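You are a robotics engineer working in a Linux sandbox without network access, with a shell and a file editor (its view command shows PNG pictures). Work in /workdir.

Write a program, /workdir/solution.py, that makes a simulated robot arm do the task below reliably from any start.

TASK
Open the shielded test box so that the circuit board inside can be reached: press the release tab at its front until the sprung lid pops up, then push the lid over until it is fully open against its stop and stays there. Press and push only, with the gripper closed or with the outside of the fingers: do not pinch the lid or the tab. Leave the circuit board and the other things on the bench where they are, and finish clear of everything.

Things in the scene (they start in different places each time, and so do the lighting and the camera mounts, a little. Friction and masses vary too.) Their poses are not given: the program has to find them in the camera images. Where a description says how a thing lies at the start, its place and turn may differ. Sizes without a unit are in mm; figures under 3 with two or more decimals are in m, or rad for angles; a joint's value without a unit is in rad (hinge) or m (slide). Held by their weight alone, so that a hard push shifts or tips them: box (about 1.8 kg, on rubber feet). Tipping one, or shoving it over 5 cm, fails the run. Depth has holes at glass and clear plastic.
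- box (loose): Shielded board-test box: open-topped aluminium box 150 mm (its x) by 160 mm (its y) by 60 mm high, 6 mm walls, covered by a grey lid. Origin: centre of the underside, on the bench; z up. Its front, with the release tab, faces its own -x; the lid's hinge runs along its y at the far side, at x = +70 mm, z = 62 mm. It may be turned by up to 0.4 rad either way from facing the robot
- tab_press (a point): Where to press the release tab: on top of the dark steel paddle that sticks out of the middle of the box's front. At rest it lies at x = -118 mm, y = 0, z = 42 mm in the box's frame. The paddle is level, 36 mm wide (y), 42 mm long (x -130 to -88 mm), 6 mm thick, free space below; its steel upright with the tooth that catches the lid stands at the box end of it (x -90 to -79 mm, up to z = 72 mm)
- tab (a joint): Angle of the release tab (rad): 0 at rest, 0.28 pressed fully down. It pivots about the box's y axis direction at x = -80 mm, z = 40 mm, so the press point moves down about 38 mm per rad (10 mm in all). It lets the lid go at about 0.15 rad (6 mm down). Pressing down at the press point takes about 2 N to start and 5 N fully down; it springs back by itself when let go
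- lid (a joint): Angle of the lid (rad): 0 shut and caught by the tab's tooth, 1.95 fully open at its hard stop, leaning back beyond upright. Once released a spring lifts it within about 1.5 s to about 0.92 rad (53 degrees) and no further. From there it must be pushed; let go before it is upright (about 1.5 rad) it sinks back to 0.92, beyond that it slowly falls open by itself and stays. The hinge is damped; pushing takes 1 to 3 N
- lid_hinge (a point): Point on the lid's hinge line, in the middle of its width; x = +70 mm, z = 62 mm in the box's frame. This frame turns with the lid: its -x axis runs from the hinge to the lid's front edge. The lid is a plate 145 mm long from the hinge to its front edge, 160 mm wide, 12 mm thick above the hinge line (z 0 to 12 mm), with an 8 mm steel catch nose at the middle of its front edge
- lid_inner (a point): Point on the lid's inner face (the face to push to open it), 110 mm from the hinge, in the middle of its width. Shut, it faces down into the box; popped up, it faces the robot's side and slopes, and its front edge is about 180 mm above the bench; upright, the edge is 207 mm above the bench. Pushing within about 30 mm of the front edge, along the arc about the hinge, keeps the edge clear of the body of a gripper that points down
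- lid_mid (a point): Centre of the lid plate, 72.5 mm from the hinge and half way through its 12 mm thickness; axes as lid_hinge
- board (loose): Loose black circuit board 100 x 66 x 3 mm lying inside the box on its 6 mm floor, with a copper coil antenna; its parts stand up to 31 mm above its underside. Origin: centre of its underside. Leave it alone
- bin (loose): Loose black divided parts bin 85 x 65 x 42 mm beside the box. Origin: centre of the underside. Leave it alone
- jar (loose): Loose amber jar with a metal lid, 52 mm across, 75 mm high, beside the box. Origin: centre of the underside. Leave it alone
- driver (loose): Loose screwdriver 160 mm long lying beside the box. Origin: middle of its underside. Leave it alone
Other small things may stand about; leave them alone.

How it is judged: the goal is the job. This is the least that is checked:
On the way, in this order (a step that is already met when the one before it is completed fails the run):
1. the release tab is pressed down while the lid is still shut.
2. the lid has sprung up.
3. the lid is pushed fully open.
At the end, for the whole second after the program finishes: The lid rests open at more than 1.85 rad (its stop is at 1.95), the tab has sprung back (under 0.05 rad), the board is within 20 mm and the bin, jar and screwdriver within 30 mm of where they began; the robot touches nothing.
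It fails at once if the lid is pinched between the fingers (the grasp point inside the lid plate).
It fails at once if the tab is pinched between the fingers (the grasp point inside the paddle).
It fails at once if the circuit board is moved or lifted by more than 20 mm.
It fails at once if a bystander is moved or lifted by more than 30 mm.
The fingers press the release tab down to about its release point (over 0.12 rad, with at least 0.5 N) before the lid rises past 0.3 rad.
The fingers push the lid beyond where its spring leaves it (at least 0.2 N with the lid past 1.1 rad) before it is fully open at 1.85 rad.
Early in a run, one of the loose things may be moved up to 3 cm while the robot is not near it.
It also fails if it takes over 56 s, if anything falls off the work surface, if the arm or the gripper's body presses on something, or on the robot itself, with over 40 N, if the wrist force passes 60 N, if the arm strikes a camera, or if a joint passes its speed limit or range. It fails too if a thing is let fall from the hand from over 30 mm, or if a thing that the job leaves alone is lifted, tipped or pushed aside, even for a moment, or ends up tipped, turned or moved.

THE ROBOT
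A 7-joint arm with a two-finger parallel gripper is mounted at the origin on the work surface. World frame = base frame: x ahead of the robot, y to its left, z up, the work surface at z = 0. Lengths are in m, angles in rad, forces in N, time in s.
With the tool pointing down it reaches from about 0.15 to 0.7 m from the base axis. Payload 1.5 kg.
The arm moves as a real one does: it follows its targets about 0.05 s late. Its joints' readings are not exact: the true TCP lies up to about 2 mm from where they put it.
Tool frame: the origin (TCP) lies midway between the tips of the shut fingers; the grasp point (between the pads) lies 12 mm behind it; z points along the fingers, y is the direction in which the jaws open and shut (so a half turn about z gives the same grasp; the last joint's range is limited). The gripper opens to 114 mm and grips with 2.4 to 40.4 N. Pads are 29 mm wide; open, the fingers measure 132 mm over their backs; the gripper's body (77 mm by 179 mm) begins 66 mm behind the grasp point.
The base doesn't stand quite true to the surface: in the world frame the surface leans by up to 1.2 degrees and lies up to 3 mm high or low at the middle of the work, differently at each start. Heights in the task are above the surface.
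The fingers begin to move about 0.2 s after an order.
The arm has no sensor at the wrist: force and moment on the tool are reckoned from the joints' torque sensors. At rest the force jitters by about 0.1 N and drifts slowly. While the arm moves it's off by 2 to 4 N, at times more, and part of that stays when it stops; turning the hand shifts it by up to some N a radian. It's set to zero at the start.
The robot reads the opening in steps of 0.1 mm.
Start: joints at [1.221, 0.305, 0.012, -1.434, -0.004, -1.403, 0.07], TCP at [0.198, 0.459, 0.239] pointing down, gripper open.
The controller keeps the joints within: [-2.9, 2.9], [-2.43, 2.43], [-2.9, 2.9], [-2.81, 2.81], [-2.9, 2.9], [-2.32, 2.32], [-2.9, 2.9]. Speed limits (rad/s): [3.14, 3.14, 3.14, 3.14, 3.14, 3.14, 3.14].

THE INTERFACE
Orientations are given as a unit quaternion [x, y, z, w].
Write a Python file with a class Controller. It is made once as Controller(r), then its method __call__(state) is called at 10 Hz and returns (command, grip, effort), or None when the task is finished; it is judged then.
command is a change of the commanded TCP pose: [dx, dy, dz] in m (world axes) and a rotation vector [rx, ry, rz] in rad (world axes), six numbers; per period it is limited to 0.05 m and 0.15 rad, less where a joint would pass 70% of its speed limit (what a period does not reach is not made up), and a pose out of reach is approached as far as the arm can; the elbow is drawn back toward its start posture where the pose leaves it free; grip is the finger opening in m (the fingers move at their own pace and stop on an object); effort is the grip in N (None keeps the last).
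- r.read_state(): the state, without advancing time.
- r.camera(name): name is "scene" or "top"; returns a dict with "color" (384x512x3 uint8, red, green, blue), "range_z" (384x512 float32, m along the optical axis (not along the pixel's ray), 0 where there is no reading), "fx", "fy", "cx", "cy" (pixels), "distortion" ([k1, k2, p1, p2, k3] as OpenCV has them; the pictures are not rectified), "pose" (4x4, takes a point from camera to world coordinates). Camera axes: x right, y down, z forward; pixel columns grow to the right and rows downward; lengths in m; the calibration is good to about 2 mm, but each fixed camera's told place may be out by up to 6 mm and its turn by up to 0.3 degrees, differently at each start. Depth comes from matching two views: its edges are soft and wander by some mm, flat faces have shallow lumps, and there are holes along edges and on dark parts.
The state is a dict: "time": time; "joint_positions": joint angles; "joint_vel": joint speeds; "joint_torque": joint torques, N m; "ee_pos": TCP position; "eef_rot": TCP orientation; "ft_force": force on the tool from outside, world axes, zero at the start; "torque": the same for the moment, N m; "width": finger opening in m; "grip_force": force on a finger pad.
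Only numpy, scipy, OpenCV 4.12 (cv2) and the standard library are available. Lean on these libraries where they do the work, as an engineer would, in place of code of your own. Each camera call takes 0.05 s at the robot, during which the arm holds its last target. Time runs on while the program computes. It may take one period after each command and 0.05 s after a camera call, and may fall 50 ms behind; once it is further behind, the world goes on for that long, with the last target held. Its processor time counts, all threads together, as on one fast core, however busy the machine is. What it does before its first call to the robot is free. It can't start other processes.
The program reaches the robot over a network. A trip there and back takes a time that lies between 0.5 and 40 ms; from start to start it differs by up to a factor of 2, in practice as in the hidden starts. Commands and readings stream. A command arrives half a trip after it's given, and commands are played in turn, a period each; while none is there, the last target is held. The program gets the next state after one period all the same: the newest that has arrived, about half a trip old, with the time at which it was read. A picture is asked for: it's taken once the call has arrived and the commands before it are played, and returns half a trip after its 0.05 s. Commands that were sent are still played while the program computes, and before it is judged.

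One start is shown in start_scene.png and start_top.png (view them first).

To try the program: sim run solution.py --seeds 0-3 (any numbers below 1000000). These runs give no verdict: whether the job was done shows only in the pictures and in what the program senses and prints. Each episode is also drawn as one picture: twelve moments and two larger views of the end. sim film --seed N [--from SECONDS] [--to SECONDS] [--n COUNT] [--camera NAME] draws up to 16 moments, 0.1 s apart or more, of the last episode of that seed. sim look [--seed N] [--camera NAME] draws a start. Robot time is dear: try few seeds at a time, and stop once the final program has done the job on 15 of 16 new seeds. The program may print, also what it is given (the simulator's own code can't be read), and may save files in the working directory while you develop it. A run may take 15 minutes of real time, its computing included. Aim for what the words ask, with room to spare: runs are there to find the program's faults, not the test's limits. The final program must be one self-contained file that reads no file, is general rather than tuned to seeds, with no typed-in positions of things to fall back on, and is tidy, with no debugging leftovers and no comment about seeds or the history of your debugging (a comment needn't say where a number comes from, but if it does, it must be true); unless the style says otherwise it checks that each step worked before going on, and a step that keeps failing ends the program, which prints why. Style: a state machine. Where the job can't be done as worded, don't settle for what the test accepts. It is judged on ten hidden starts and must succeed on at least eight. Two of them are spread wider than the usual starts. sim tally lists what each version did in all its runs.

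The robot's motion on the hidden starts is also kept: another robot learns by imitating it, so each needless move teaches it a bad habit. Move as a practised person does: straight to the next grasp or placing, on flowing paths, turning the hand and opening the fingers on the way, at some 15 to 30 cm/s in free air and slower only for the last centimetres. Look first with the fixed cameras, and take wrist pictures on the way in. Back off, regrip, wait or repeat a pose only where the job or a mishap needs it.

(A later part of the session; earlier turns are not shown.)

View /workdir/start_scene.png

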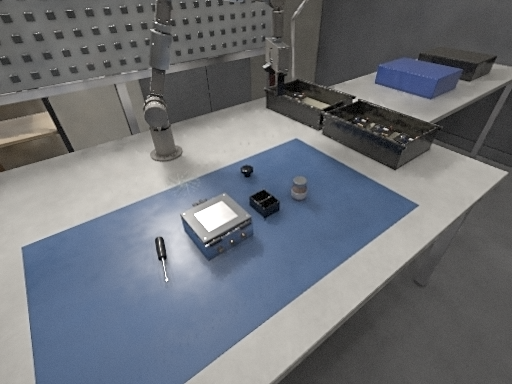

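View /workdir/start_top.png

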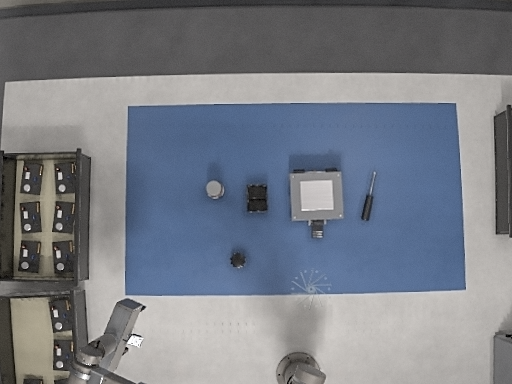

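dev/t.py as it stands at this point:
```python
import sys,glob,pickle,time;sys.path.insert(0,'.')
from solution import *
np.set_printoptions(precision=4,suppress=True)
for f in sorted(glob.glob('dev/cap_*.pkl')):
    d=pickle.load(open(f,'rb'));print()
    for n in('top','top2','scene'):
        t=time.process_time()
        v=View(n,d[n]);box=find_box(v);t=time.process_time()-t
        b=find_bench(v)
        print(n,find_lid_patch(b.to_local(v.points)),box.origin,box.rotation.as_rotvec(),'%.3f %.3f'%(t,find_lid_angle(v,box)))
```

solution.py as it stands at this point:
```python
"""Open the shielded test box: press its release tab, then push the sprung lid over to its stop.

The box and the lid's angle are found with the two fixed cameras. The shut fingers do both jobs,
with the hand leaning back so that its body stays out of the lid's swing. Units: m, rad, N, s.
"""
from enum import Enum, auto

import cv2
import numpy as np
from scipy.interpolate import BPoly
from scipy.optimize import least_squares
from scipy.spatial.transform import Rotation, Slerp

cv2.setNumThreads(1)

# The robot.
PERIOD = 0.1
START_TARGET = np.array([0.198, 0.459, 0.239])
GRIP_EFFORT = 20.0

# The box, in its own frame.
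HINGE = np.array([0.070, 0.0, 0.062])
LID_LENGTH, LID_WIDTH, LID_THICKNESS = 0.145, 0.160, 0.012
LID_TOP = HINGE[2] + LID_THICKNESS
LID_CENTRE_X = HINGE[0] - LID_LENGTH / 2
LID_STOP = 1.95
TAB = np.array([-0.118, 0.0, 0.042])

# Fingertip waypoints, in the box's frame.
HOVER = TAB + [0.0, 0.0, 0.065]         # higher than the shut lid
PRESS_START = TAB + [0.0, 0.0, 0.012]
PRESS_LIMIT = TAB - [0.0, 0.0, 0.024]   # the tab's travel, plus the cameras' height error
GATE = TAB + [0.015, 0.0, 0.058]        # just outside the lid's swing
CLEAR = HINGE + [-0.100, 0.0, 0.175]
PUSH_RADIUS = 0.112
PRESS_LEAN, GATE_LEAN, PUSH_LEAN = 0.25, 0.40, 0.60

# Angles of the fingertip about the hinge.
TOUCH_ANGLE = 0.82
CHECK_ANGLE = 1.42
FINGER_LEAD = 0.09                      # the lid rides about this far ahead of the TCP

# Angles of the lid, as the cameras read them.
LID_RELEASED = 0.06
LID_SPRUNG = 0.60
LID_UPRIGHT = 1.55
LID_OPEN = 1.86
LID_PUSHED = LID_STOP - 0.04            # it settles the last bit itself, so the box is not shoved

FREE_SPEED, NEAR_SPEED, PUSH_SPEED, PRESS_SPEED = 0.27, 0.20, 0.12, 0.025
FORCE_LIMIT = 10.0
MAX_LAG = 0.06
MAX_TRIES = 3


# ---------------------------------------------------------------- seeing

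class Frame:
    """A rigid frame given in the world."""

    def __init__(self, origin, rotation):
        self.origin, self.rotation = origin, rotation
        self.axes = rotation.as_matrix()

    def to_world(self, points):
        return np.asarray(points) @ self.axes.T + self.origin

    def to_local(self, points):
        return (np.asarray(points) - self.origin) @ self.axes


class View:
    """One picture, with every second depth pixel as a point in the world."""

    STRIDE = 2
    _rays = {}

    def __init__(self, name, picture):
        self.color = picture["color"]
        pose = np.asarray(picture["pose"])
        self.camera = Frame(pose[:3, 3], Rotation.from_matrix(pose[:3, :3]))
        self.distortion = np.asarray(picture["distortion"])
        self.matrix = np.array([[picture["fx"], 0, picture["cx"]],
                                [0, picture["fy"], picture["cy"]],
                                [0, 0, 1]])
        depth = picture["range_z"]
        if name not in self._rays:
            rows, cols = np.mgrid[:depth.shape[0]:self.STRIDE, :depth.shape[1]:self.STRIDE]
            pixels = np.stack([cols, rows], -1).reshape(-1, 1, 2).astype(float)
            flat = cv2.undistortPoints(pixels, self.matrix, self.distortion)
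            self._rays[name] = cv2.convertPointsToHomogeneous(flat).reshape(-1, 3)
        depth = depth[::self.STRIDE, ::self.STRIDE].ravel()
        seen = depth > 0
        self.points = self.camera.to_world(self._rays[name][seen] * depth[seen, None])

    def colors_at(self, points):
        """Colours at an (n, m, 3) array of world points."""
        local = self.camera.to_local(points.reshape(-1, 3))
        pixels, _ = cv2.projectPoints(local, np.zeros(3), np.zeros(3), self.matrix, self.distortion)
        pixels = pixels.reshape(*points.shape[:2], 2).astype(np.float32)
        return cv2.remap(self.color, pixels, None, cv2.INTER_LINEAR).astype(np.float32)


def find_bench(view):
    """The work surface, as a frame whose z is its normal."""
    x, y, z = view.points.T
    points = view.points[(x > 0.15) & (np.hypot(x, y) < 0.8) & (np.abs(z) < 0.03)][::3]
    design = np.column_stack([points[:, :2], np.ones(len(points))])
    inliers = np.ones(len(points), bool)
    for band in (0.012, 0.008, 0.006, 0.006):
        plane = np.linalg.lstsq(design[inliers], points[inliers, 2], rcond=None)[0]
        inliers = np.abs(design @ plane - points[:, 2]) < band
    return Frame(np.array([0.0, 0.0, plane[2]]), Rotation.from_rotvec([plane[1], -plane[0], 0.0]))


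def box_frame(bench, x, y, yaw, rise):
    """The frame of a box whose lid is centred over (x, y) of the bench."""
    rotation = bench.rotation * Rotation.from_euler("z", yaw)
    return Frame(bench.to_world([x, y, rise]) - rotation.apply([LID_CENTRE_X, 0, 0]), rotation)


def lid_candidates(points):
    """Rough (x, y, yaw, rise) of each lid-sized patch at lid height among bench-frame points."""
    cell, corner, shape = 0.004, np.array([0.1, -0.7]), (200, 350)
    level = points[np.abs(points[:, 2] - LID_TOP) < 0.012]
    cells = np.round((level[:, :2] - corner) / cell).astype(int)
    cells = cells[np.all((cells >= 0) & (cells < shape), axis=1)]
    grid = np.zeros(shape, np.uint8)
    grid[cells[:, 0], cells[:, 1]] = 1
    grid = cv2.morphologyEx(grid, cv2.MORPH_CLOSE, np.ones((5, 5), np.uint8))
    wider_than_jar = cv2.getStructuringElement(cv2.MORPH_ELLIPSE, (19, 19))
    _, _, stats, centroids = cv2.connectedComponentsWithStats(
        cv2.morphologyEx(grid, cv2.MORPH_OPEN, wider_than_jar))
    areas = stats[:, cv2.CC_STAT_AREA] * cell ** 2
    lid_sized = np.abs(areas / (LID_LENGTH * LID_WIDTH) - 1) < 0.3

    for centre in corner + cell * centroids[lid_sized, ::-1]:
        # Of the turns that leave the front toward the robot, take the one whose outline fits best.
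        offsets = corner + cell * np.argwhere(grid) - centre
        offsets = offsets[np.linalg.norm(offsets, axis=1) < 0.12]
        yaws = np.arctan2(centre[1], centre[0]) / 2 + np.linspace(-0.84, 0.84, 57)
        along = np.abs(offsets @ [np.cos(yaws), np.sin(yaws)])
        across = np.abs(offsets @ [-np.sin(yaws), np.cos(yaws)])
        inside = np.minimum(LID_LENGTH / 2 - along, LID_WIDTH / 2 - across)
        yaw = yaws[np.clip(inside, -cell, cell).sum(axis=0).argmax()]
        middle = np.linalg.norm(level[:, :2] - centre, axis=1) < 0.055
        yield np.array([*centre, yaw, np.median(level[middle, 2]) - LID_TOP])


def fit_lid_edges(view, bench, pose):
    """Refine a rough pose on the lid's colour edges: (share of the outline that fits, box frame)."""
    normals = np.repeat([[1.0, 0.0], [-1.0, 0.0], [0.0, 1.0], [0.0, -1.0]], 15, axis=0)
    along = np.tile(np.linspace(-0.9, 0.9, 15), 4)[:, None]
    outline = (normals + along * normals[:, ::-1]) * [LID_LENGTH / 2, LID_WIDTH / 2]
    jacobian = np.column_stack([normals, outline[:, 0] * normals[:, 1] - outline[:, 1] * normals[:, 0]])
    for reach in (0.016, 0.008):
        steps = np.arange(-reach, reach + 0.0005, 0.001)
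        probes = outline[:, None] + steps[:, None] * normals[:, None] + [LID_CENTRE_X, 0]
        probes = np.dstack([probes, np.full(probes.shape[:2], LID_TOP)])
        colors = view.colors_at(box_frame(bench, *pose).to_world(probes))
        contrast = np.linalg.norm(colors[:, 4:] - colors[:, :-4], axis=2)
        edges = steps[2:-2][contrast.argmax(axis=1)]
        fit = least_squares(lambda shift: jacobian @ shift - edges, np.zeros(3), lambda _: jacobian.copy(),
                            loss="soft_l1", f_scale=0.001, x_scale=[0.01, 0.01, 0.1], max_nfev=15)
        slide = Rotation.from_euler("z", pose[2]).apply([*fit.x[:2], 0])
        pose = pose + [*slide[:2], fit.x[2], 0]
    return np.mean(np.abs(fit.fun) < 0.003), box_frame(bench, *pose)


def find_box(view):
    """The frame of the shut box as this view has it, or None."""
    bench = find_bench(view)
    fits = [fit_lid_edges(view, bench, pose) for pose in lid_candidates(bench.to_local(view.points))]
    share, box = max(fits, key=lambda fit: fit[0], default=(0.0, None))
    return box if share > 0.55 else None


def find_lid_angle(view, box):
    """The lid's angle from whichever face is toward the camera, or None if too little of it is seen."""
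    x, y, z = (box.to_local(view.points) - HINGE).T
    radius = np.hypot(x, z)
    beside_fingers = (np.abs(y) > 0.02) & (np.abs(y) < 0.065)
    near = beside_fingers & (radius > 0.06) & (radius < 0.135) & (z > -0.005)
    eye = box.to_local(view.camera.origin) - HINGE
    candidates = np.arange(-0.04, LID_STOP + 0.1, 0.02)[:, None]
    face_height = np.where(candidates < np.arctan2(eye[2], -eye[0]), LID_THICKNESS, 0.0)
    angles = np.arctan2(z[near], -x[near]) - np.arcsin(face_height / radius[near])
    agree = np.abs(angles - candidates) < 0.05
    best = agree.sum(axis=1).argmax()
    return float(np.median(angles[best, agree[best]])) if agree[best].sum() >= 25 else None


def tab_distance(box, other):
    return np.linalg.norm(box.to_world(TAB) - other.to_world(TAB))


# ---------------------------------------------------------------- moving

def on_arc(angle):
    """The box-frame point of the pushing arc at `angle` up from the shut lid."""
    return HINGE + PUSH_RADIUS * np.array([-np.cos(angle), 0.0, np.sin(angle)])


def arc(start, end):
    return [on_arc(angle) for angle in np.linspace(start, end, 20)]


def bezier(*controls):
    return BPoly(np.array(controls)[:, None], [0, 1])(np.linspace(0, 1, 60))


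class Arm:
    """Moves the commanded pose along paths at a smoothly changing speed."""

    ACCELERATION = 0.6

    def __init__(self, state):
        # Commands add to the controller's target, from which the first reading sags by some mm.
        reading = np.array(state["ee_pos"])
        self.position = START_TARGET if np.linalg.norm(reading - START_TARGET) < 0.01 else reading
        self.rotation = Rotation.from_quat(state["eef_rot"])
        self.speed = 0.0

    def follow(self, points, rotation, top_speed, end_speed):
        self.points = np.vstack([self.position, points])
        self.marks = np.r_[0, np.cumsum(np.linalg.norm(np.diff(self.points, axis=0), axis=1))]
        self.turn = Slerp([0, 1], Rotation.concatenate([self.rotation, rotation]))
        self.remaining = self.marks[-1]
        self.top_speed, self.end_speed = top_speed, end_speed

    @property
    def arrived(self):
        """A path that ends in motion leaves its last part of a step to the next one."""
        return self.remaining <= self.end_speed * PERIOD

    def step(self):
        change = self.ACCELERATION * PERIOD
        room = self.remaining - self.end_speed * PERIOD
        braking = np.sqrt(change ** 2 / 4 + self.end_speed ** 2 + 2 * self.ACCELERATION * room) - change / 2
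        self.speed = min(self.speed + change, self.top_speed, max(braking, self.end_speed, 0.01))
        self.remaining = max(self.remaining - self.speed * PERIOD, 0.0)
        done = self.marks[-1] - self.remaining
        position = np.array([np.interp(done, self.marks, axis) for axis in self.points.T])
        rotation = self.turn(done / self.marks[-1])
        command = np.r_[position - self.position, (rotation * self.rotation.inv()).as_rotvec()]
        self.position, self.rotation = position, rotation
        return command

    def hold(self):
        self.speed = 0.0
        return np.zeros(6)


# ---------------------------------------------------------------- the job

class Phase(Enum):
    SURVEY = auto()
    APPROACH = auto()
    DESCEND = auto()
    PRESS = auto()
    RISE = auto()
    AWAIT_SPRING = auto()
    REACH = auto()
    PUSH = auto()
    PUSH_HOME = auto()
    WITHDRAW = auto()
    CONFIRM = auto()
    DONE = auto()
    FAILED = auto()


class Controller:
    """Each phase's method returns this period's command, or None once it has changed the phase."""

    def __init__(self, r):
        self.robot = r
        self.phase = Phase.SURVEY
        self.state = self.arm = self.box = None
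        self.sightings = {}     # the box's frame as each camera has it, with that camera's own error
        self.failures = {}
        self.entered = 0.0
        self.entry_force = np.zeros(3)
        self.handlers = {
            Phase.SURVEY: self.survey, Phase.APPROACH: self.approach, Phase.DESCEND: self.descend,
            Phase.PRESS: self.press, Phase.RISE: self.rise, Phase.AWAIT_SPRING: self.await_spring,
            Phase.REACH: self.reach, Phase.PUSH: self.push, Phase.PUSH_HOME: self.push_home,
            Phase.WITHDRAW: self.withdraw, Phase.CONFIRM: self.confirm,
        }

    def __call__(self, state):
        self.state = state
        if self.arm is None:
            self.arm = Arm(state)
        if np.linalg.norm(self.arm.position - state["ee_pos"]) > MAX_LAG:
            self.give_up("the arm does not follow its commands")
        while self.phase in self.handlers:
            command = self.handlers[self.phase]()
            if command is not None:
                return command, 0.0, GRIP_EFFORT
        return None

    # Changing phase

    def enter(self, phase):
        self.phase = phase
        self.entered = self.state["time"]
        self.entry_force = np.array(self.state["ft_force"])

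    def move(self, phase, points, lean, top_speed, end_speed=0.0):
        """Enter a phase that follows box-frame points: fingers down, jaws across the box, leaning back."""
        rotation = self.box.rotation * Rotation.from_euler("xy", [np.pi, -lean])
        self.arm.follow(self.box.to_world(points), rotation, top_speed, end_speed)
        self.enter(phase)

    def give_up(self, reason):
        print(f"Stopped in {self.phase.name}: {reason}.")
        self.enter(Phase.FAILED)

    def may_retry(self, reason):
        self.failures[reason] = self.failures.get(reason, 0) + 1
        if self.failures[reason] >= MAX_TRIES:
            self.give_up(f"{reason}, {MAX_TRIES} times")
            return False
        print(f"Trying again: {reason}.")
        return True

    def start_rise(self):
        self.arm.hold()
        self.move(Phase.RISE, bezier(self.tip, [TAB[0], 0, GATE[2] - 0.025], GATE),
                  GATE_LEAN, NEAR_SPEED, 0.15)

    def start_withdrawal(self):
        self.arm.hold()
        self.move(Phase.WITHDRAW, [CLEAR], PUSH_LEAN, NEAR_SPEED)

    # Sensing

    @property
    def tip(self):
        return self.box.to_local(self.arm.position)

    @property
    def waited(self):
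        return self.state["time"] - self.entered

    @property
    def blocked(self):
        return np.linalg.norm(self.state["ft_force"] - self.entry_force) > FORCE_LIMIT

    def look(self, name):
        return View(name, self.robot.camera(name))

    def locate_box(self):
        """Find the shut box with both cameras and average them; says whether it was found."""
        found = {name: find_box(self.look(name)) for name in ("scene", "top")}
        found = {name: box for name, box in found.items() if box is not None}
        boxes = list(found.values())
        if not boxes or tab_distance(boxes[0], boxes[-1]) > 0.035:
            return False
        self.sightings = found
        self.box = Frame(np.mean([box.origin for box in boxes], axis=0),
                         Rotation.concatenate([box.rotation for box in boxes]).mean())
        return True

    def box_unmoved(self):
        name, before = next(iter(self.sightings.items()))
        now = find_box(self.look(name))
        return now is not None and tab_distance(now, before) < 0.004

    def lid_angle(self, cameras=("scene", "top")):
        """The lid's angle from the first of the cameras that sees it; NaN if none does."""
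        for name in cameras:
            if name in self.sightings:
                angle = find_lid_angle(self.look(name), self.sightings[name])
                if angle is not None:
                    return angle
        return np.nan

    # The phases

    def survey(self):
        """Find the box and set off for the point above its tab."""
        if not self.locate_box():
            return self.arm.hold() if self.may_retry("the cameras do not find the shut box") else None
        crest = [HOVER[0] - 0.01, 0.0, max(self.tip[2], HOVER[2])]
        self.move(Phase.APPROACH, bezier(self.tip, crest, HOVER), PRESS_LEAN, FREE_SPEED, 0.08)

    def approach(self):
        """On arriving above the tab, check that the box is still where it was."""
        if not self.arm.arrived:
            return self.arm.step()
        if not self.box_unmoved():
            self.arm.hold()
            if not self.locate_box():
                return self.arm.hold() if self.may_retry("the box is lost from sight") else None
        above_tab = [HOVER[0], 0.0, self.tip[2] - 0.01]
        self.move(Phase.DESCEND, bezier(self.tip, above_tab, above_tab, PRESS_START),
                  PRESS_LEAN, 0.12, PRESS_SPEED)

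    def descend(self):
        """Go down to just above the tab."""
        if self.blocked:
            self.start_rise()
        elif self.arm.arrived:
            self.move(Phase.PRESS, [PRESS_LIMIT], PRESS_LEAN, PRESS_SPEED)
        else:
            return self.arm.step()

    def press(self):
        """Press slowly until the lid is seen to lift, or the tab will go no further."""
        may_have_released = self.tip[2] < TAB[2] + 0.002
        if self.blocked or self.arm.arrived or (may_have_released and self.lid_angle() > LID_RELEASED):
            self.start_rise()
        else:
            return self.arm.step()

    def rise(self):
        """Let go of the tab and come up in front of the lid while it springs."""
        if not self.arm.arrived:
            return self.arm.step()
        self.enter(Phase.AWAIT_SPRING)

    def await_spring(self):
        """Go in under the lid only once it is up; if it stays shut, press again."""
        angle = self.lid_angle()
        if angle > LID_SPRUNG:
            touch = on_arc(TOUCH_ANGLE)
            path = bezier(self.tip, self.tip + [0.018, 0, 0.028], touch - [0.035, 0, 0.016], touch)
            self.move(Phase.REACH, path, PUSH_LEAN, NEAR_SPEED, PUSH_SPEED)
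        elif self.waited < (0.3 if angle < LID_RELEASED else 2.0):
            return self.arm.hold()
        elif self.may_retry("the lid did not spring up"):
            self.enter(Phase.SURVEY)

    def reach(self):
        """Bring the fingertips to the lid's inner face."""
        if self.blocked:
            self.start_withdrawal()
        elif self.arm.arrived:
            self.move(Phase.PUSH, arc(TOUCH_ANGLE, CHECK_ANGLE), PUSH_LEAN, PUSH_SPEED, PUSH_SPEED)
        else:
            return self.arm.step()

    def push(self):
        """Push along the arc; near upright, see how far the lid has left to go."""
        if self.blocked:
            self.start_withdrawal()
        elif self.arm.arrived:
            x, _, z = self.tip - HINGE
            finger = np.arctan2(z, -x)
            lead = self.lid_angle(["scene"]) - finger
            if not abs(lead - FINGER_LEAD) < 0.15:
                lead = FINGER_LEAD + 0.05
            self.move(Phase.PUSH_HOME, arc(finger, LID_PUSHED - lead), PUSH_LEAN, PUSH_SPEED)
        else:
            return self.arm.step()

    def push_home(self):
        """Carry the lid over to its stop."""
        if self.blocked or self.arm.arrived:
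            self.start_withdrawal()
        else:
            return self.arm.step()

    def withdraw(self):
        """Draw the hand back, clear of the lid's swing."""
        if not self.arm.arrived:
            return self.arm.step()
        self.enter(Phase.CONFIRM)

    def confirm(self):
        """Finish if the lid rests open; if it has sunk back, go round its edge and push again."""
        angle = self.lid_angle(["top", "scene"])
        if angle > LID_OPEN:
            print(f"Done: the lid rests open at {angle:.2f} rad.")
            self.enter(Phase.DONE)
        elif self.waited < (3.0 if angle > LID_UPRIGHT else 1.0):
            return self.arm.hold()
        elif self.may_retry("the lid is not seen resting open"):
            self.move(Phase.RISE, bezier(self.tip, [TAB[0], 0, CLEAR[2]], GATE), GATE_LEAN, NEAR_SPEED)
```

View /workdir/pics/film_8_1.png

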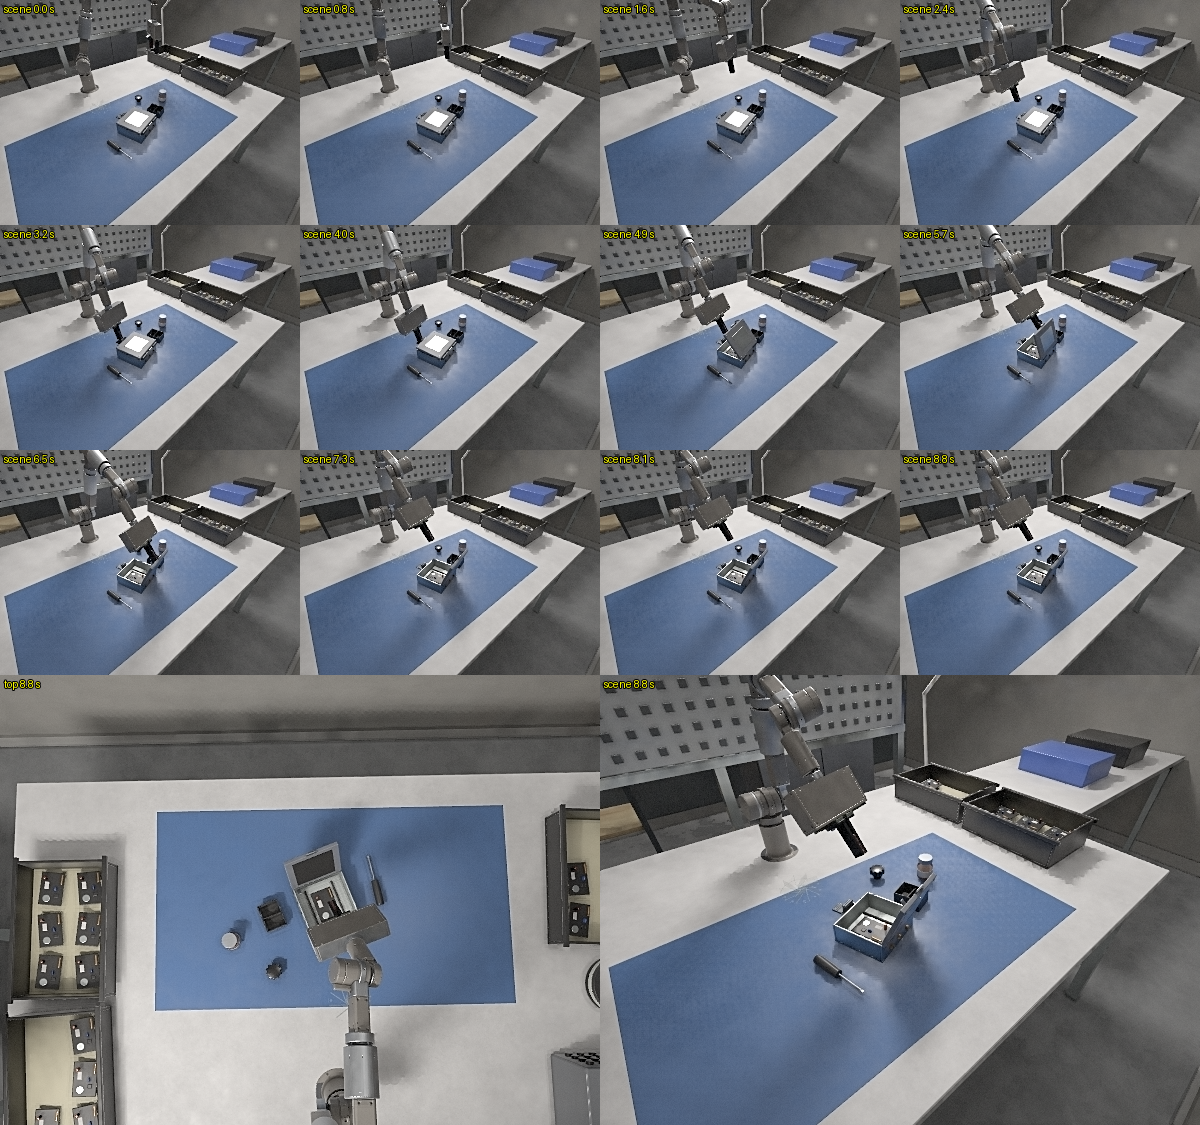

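```bash
cd /workdir; sed -i 's/^FINGER_LEAD = 0.09 /FINGER_LEAD = 0.05 /; s/^LID_SPRUNG = 0.60/LID_SPRUNG = 0.50/' solution.py
(cat solution.py; echo "VERBOSE=0"; cat dev/log.py) > dev/run0.py
cp dev/run0.py dev/fault.py; cat >> dev/fault.py <<'E'
_L=Controller
class Controller(_L):
    n=0;p=0;q=0
    def locate_box(s):
        ok=_L.locate_box(s); s.n+=1
        if s.n==1:
            d=np.array([.022,-.02,0]); s.box.origin=s.box.origin+d
            for b in s.sightings.values(): b.origin=b.origin+d
        return ok
    def press(s):
        if s.p==0: s.p=1; return s.start_rise()
        return _L.press(s)
    def push(s):
        if s.q==0 and s.tip[0]>25: s.q=1; return s.start_withdrawal()
        return _L.push(s)
E
sim run dev/fault.py --seeds 5
cat > dev/t3.py <<'E'
import sys,glob,pickle;sys.path.insert(0,'.')
from solution import *
d=pickle.load(open(sorted(glob.glob('dev/cap_*.pkl'))[2],'rb'))
gx,gy=np.meshgrid(np.linspace(.4,.0,500),np.linspace(.2,-.2,500),indexing='ij')
cv2.imwrite('dev/a.png',np.hstack([View(n,d[n]).colors_at(np.dstack([gx,gy,0*gx])).astype(np.uint8)[...,::-1] for n in('top','scene')]))
E
python3 dev/t3.py
```

View /workdir/dev/a.png

```text
seed 5: ran (9.97 s)
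  peaks (forces smoothed over 0.04 s; joint_speed as a share of its limit): {'wrist_N': 6.89, 'joint_speed': 0.25}
  printed:
     0.00 APPROACH  ref [-382.4  242.   236.2] at [-390.3  245.2  233.7] F [0. 0. 0.] fit 0.90 [514.7 173.1   1.1] -0.17; fit 0.93 [513.9 176.2  -8.3] -0.17
     1.91 DESCEND   ref [-98.3 -12.7 113.6] at [-95.6 -18.2 122.2] F [ 1.8 -1.   1. ] fit 0.88 [514.5 172.7   1.5] -0.17; fit 0.82 [514.2 173.2   0.9] -0.17; fit 0.88 [513.9 176.4  -8.8] -0.17
     2.87 RISE      ref [-117.7   -0.    60.8] at [-118.4    0.1   55.8] F [ 1.1 -0.8 -0. ] 
     3.17 AWAIT_SPRING ref [-109.1   -0.    88.8] at [-111.9   -1.2   78.5] F [-0.3 -1.3 -0.2] lid[sc] 0.004
     3.33 AWAIT_SPRING ref [-109.1   -0.    88.8] at [-109.5    0.3   86.9] F [ 0.3 -1.7  0.2] lid[sc] 0.002
    Trying again: the lid did not spring up.
     3.48 APPROACH  ref [-113.2   -0.2   92.9] at [-108.6   -0.6   87.4] F [ 1.8 -1.2 -2. ] lid[sc] 0.003; fit 0.88 [514.1 173.2   0.7] -0.17; fit 0.93 [513.7 176.2  -8.4] -0.17
     3.84 DESCEND   ref [-118.4   -0.    90. ] at [-119.    -3.4   94.4] F [ 0.7 -1.4  0.5] fit 0.88 [514.1 173.2   0.9] -0.17
     4.39 PRESS     ref [-118.    -0.    52.6] at [-117.7   -0.4   55.7] F [ 1.8 -1.8  1.8] 
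     4.89 PRESS     ref [-118.    -0.    40.1] at [-117.6    0.3   43.6] F [ 0.2 -1.6  2.3] lid[sc] 0.003
     5.05 RISE      ref [-117.9   -0.    46.1] at [-117.4    0.3   41.1] F [1.  0.8 4.2] lid[sc] 0.204
     5.50 REACH     ref [-94.1  -0.  105.4] at [-111.    -0.1   80.5] F [ 1.9 -0.8  0.3] lid[sc] 0.711
     6.16 PUSH      ref [ -1.9   0.  147.8] at [-19.5  -1.4 136.6] F [ 0.7 -1.7 -0.7] 
     6.76 PUSH_HOME ref [ 63.9   0.  173.8] at [ 44.5  -1.9 168.4] F [ 0.3 -0.3 -0.5] lid[sc] 1.424
     7.41 WITHDRAW  ref [100.3   0.  170.9] at [104.2  -1.4 166.9] F [-5.2 -2.1  3.1] 
    Done: the lid rests open at 1.94 rad.
     8.51 DONE      ref [-30.  -0. 237.] at [-29.1   0.9 237.1] F [ 1.8 -0.4  0.4] lid[top] 1.937
    q [ 0.7  0.1 -0.5 -2.1 -0.6 -1.4  0.1] [ 1.2  0.4  0.  -1.4  0.  -0.5  1.2]
    ['lid[sc] 1.915', 'lid[top] 1.944']
seed 5 drawn, picture: /workdir/pics/film_12_5.png
1 run
```

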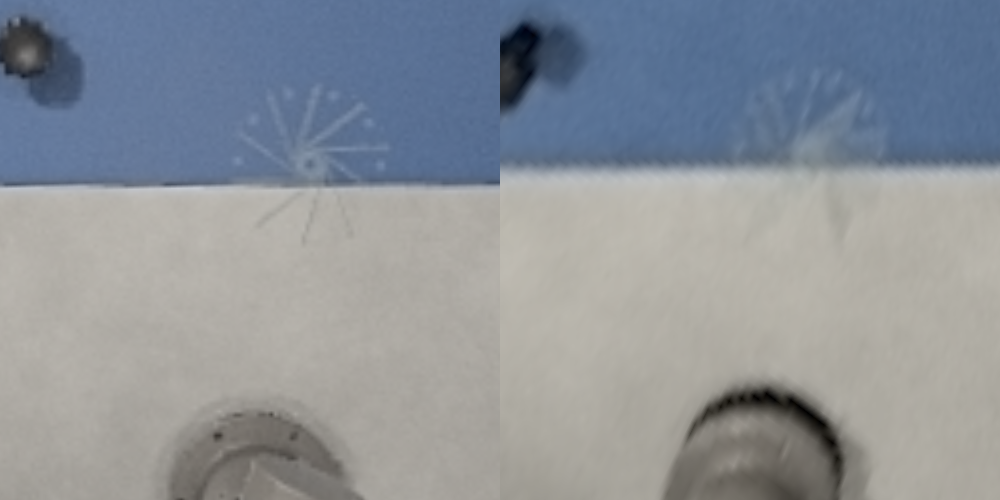

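```bash
cd /workdir; python3 - <<'E'
s=open('solution.py').read()
s=s.replace('''        if self.blocked or self.arm.arrived or (may_have_released and self.lid_angle() > LID_RELEASED):
            self.start_rise()
''','''        if may_have_released and self.lid_angle() > LID_RELEASED:
            # The height at which the lid lets go places the box better than the cameras do.
            self.box = Frame(self.box.to_world([0, 0, self.tip[2] - RELEASE_HEIGHT]), self.box.rotation)
            self.start_rise()
        elif self.blocked or self.arm.arrived:
            self.start_rise()
''')
s=s.replace('''GATE = TAB''','''RELEASE_HEIGHT = TAB[2] - 0.008         # where the fingertips are when the lid is first seen to lift
GATE = TAB''')
s=s.replace("LID_STOP - 0.04 ","LID_STOP - 0.05 ")
s=s.replace('''                lead = FINGER_LEAD + 0.05
''','''                lead = 2 * FINGER_LEAD      # no usable reading: err on the side of stopping short
''')
open('solution.py','w').write(s)
E
(cat solution.py; echo "VERBOSE=0"; cat dev/log.py) > dev/run0.py
cp dev/run0.py dev/fault.py; cat >> dev/fault.py <<'E'
_L=Controller
class Controller(_L):
    q=0
    def push(s):
        if s.q==0 and s.tip[0]>.02: s.q=1; return s.start_withdrawal()
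        return _L.push(s)
E
sim run dev/fault.py --seeds 5; sim run dev/run0.py --seeds 6-9
```

```text
seed 5: ran (12.02 s)
  peaks (forces smoothed over 0.04 s; joint_speed as a share of its limit): {'wrist_N': 4.69, 'joint_speed': 0.23}
  printed:
     0.00 APPROACH  ref [-357.3  226.   236.7] at [-365.2  229.2  234.1] F [0. 0. 0.] fit 0.90 [514.7 173.1   1.1] -0.17; fit 0.93 [513.9 176.2  -8.3] -0.17
     1.81 DESCEND   ref [-118.2    0.   102.8] at [-120.8   -2.2  121.4] F [ 1.8  0.  -0.6] fit 0.87 [514.5 173.    1. ] -0.17
     2.46 PRESS     ref [-118.     0.    52.7] at [-118.5   -0.7   57.1] F [ 1.1 -1.   1.2] 
     2.96 PRESS     ref [-118.     0.    40.2] at [-117.6    0.    43.7] F [ 2.  -0.3  3.4] lid[sc] 0.003
     3.12 RISE      ref [-117.9    0.    40. ] at [-117.4    0.    35. ] F [ 0.6 -1.4  3.3] lid[sc] 0.134
     3.57 REACH     ref [-95.8   0.  101.6] at [-112.6   -0.2   75.5] F [1.8 0.3 1.1] lid[sc] 0.684
     4.22 PUSH      ref [ -3.   0. 147.] at [-21.1  -1.  136. ] F [-0.1 -0.8 -1. ] 
     4.62 WITHDRAW  ref [ 23.8  -0.  170.3] at [ 20.7  -1.7 160.5] F [ 0.5  0.4 -1. ] 
     5.33 CONFIRM   ref [-30.  -0. 237.] at [-28.3   0.3 233.8] F [ 2.4 -0.7 -0.5] lid[top] 1.193
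     5.47 CONFIRM   ref [-30.  -0. 237.] at [-30.5   0.6 235.8] F [ 1.6 -2.7 -1.7] lid[top] 1.155
     5.63 CONFIRM   ref [-30.  -0. 237.] at [-30.    1.1 236.4] F [ 1.4 -2.8 -0.5] lid[top] 1.108
     5.78 CONFIRM   ref [-30.  -0. 237.] at [-29.5   1.  237. ] F [ 1.4 -2.2  0.4] lid[top] 1.073
     5.94 CONFIRM   ref [-30.  -0. 237.] at [-29.1   1.  237.6] F [ 0.6 -0.8 -0.1] lid[top] 0.982
     6.09 CONFIRM   ref [-30.  -0. 237.] at [-29.1   0.7 237.5] F [ 1.8 -0.9 -0. ] lid[top] 0.935
     6.25 CONFIRM   ref [-30.  -0. 237.] at [-29.4   0.3 237. ] F [ 1.  -0.9 -0.2] lid[top] 0.909
    Trying again: the lid is not seen resting open.
     6.40 RISE      ref [-36.   -0.  236.8] at [-29.6   0.1 236.7] F [ 0.8 -0.5 -0.1] lid[top] 0.903
     7.66 REACH     ref [-98.   -0.  106.4] at [-103.6    0.8  101.2] F [ 1.2 -1.5  0.2] lid[sc] 0.882
     8.31 PUSH      ref [ -5.6  -0.  144.6] at [-24.2  -0.1 136.9] F [ 0.3 -0.3  0.6] 
     8.91 PUSH_HOME ref [ 59.   -0.  173.5] at [ 40.2  -1.3 168.6] F [-0.9 -2.2 -2.6] lid[sc] 1.39
     9.56 WITHDRAW  ref [ 98.3   0.  171.6] at [103.3  -0.4 168.9] F [-3.1 -2.7  2.9] 
    Done: the lid rests open at 1.96 rad.
    10.56 DONE      ref [-30.  -0. 237.] at [-27.    1.2 236.4] F [ 1.2 -1.5  0.6] lid[top] 1.956
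    q [ 0.6  0.  -0.5 -2.1 -0.6 -1.4  0.1] [ 1.2  0.4  0.  -1.4  0.  -0.5  1.3]
    ['lid[sc] 1.909', 'lid[top] 1.945']
seed 5 drawn, picture: /workdir/pics/film_13_5.png
1 run
seed 6: ran (8.82 s)
  peaks (forces smoothed over 0.04 s; joint_speed as a share of its limit): {'wrist_N': 3.14, 'joint_speed': 0.19}
  printed:
     0.00 APPROACH  ref [-408.   397.5  228.7] at [-415.1  402.3  226.1] F [0. 0. 0.] fit 0.87 [568.6  19.8   6.4] -0.10; fit 0.95 [562.1  17.8   3.3] -0.10
     2.41 DESCEND   ref [-118.1    0.    99.5] at [-120.5   -3.4  117.6] F [ 0.3 -2.2  1.9] fit 0.87 [568.3  20.3   6.4] -0.10
     3.08 PRESS     ref [-118.     0.    51.5] at [-118.4    0.6   55.5] F [ 0.2 -2.8  0.2] 
     3.58 PRESS     ref [-118.    0.   39.] at [-117.7    0.    42.6] F [ 0.6 -2.5  3.6] lid[sc] 0.001
     3.73 PRESS     ref [-118.     0.    36.5] at [-117.7    0.    40.2] F [-0.8 -2.1  3.8] lid[sc] -0.006
     3.90 PRESS     ref [-118.    0.   34.] at [-117.6    0.    37.6] F [ 0.2 -1.7  3.4] lid[sc] -0.003
     4.06 RISE      ref [-117.9    0.    40. ] at [-117.4    0.    35.1] F [ 0.6 -1.9  4.6] lid[sc] 0.192
     4.53 REACH     ref [-95.8   0.  101.6] at [-113.1   -0.3   74.9] F [ 0.1 -2.6  0.9] lid[sc] 0.728
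     5.18 PUSH      ref [ -3.   0. 147.] at [-19.6   1.  138.9] F [-0.7 -2.7  0.4] 
     5.78 PUSH_HOME ref [ 62.5  -0.  173.7] at [ 43.2  -1.9 169.5] F [-1.9 -3.3 -0.1] lid[sc] 1.42
     6.35 WITHDRAW  ref [ 98.4  -0.  171.5] at [101.4  -1.  169.5] F [ 0.1 -2.3  1.7] 
    Done: the lid rests open at 1.94 rad.
     7.35 DONE      ref [-30.  -0. 237.] at [-25.9   0.4 236.9] F [ 0.9 -3.8  1.8] lid[top] 1.941
    q [ 0.3  0.  -0.4 -2.1 -0.2 -1.4  0.1] [ 1.2  0.4  0.  -1.4  0.1 -0.4  0.5]
    ['lid[sc] 1.915', 'lid[top] 1.941']
seed 7: ran (8.27 s)
  peaks (forces smoothed over 0.04 s; joint_speed as a share of its limit): {'wrist_N': 3.87, 'joint_speed': 0.22}
  printed:
     0.00 APPROACH  ref [-405.4  173.2  232.6] at [-412.6  176.9  231.8] F [0. 0. 0.] fit 0.72 [563.6 203.6   6.2] -0.22; fit 0.90 [561.5 200.2   4.2] -0.22
     1.91 DESCEND   ref [-118.     0.    95.8] at [-117.9   -2.1  114.3] F [-0.5 -2.1  0.7] fit 0.70 [565.9 202.5   7.3] -0.23
     2.46 PRESS     ref [-118.     0.    53.1] at [-118.4   -0.1   58.8] F [ 0.2 -0.9  0.4] 
     2.96 PRESS     ref [-118.     0.    40.6] at [-117.7    0.    43.9] F [ 0.4 -1.8  0.8] lid[sc] 0.007
     3.11 PRESS     ref [-118.     0.    38.1] at [-117.6    0.1   41.7] F [-1.1 -2.2  2.4] lid[sc] 0.003
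     3.26 PRESS     ref [-118.     0.    35.6] at [-117.6    0.1   39.1] F [-0.7 -2.1  3.5] lid[sc] 0.009
     3.42 PRESS     ref [-118.     0.    33.1] at [-117.4    0.1   36.6] F [-0.7 -2.2  3.1] lid[sc] 0.005
     3.57 RISE      ref [-117.9    0.    40. ] at [-117.1    0.1   35. ] F [-1.4 -2.   3.7] lid[sc] 0.255
     4.02 REACH     ref [-95.8   0.  101.6] at [-113.     0.2   75.1] F [-0.  -1.3 -0.8] lid[sc] 0.742
     4.67 PUSH      ref [ -3.  -0. 147.] at [-20.9  -0.9 136.4] F [-0.9 -2.3 -0.3] 
     5.27 PUSH_HOME ref [ 62.5   0.  173.7] at [ 44.7  -1.5 169.7] F [-2.7 -1.6 -0. ] lid[sc] 1.429
     5.83 WITHDRAW  ref [ 97.5   0.  171.8] at [101.6  -1.5 169.5] F [-1.9 -2.2  0.8] 
    Done: the lid rests open at 1.95 rad.
     6.83 DONE      ref [-30.  -0. 237.] at [-27.2   1.1 236.4] F [ 0.2 -1.7  1.5] lid[top] 1.946
    q [ 0.7  0.2 -0.5 -1.9 -0.5 -1.4  0.1] [ 1.2  0.5  0.  -1.4  0.  -0.5  1.2]
    ['lid[sc] 1.9', 'lid[top] 1.944']
seed 8: ran (8.43 s)
  peaks (forces smoothed over 0.04 s; joint_speed as a share of its limit): {'wrist_N': 2.85, 'joint_speed': 0.22}
  printed:
     0.00 APPROACH  ref [-268.1  376.6  235.4] at [-273.3  383.8  230.7] F [0. 0. 0.] fit 0.57 [551.  145.4  -2.5] 0.23; fit 0.90 [542.  149.5   7.3] 0.23
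     2.11 DESCEND   ref [-118.1    0.   100.1] at [-121.3   -3.   116.8] F [ 0.1  3.5 -1.6] fit 0.57 [551.  146.3  -2.8] 0.22
     2.76 PRESS     ref [-118.     0.    51.8] at [-118.6    0.    55.4] F [-0.6  2.7 -1.4] 
     3.26 PRESS     ref [-118.     0.    39.3] at [-117.7   -0.1   42.7] F [-0.5  2.9  0.7] lid[sc] 0.002
     3.41 PRESS     ref [-118.     0.    36.8] at [-117.7   -0.1   40.2] F [-2.   2.5  1.7] lid[sc] -0.004
     3.56 PRESS     ref [-118.     0.    34.3] at [-117.6   -0.1   37.7] F [-0.9  3.   1.2] lid[sc] -0.007
     3.72 RISE      ref [-117.9    0.    40. ] at [-117.4   -0.1   34.9] F [0.2 3.7 1.6] lid[sc] 0.206
     4.17 REACH     ref [-95.8   0.  101.6] at [-112.7   -0.2   76.1] F [-0.4  3.5 -2.7] lid[sc] 0.725
     4.82 PUSH      ref [ -3.   0. 147.] at [-18.5  -0.8 139.5] F [ 1.1  4.  -3.5] 
     5.42 PUSH_HOME ref [ 62.5  -0.  173.7] at [ 44.   -0.1 169.5] F [-0.6  3.3 -2.4] lid[sc] 1.457
     5.97 WITHDRAW  ref [ 94.4  -0.  172.7] at [ 99.   -0.7 170.3] F [-0.5  2.4 -1.8] 
    Done: the lid rests open at 1.90 rad.
     6.97 DONE      ref [-30.  -0. 237.] at [-27.2   0.1 237.2] F [ 0.1  4.7 -2.1] lid[top] 1.898
    q [ 0.5  0.1 -0.4 -2.1 -0.1 -1.4  0. ] [ 1.2  0.4  0.  -1.4  0.1 -0.3  0.2]
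    ['lid[sc] 1.921', 'lid[top] 1.915']
seed 9: ran (9.45 s)
  peaks (forces smoothed over 0.04 s; joint_speed as a share of its limit): {'wrist_N': 3.24, 'joint_speed': 0.21}
  printed:
     0.00 APPROACH  ref [-318.2  574.3  228.6] at [-323.9  580.5  226.1] F [0. 0. 0.] fit 0.90 [629.8 -39.    0.5] 0.22; fit 0.97 [637.6 -38.   13.3] 0.22
     2.81 DESCEND   ref [-118.1    0.1  100.5] at [-122.3   -1.9  119.1] F [-2.2 -1.3 -0.8] fit 0.90 [630.1 -39.2   0.9] 0.22
     3.46 PRESS     ref [-118.    0.   52.] at [-118.4    0.1   55.3] F [-1.6 -1.  -2. ] 
     3.96 PRESS     ref [-118.     0.    39.5] at [-117.7   -0.    42.7] F [-1.4 -0.3 -0. ] lid[sc] -0.002
     4.12 PRESS     ref [-118.    0.   37.] at [-117.4   -0.2   40.3] F [-0.8 -0.  -3.5] lid[sc] 0.007
     4.27 PRESS     ref [-118.     0.    34.5] at [-117.9    0.    37.8] F [-2.6 -0.6  1.8] lid[sc] 0.007
     4.42 PRESS     ref [-118.    0.   32.] at [-117.9    0.    35.4] F [-3.5  1.6  1.8] lid[sc] 0.0
     4.58 PRESS     ref [-118.     0.    29.5] at [-117.8   -0.    32.9] F [-3.2 -0.2  3.1] lid[sc] 0.003
     4.72 RISE      ref [-117.9    0.    40. ] at [-117.6   -0.    34.9] F [-2.4 -1.7  2.8] lid[sc] 0.118
     5.18 REACH     ref [-95.8   0.  101.6] at [-112.4   -0.5   76. ] F [-1.9 -0.8 -0.6] lid[sc] 0.632
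     5.83 PUSH      ref [ -3.  -0. 147.] at [-18.1   0.3 139.7] F [-3.6 -0.5 -1.2] 
     6.43 PUSH_HOME ref [ 62.5   0.  173.7] at [ 43.5  -1.7 168.9] F [-2.5 -0.5 -3.4] lid[sc] 1.447
     6.99 WITHDRAW  ref [ 95.6   0.  172.4] at [ 99.5  -0.6 169.7] F [-4.1 -0.6 -1.2] 
    Done: the lid rests open at 1.96 rad.
     7.99 DONE      ref [-30.   0. 237.] at [-26.7   0.1 236.9] F [-2.  -1.4 -1.3] lid[top] 1.959
    q [-0.1  0.1 -0.4 -1.9 -0.  -1.4 -0.6] [ 1.2  0.5  0.  -1.4  0.4 -0.5  0.1]
    ['lid[sc] 1.94', 'lid[top] 1.948']
seed 6 drawn, picture: /workdir/pics/film_17_6.png
seed 7 drawn, picture: /workdir/pics/film_17_7.png
seed 8 drawn, picture: /workdir/pics/film_17_8.png
seed 9 drawn, picture: /workdir/pics/film_17_9.png
4 run
```

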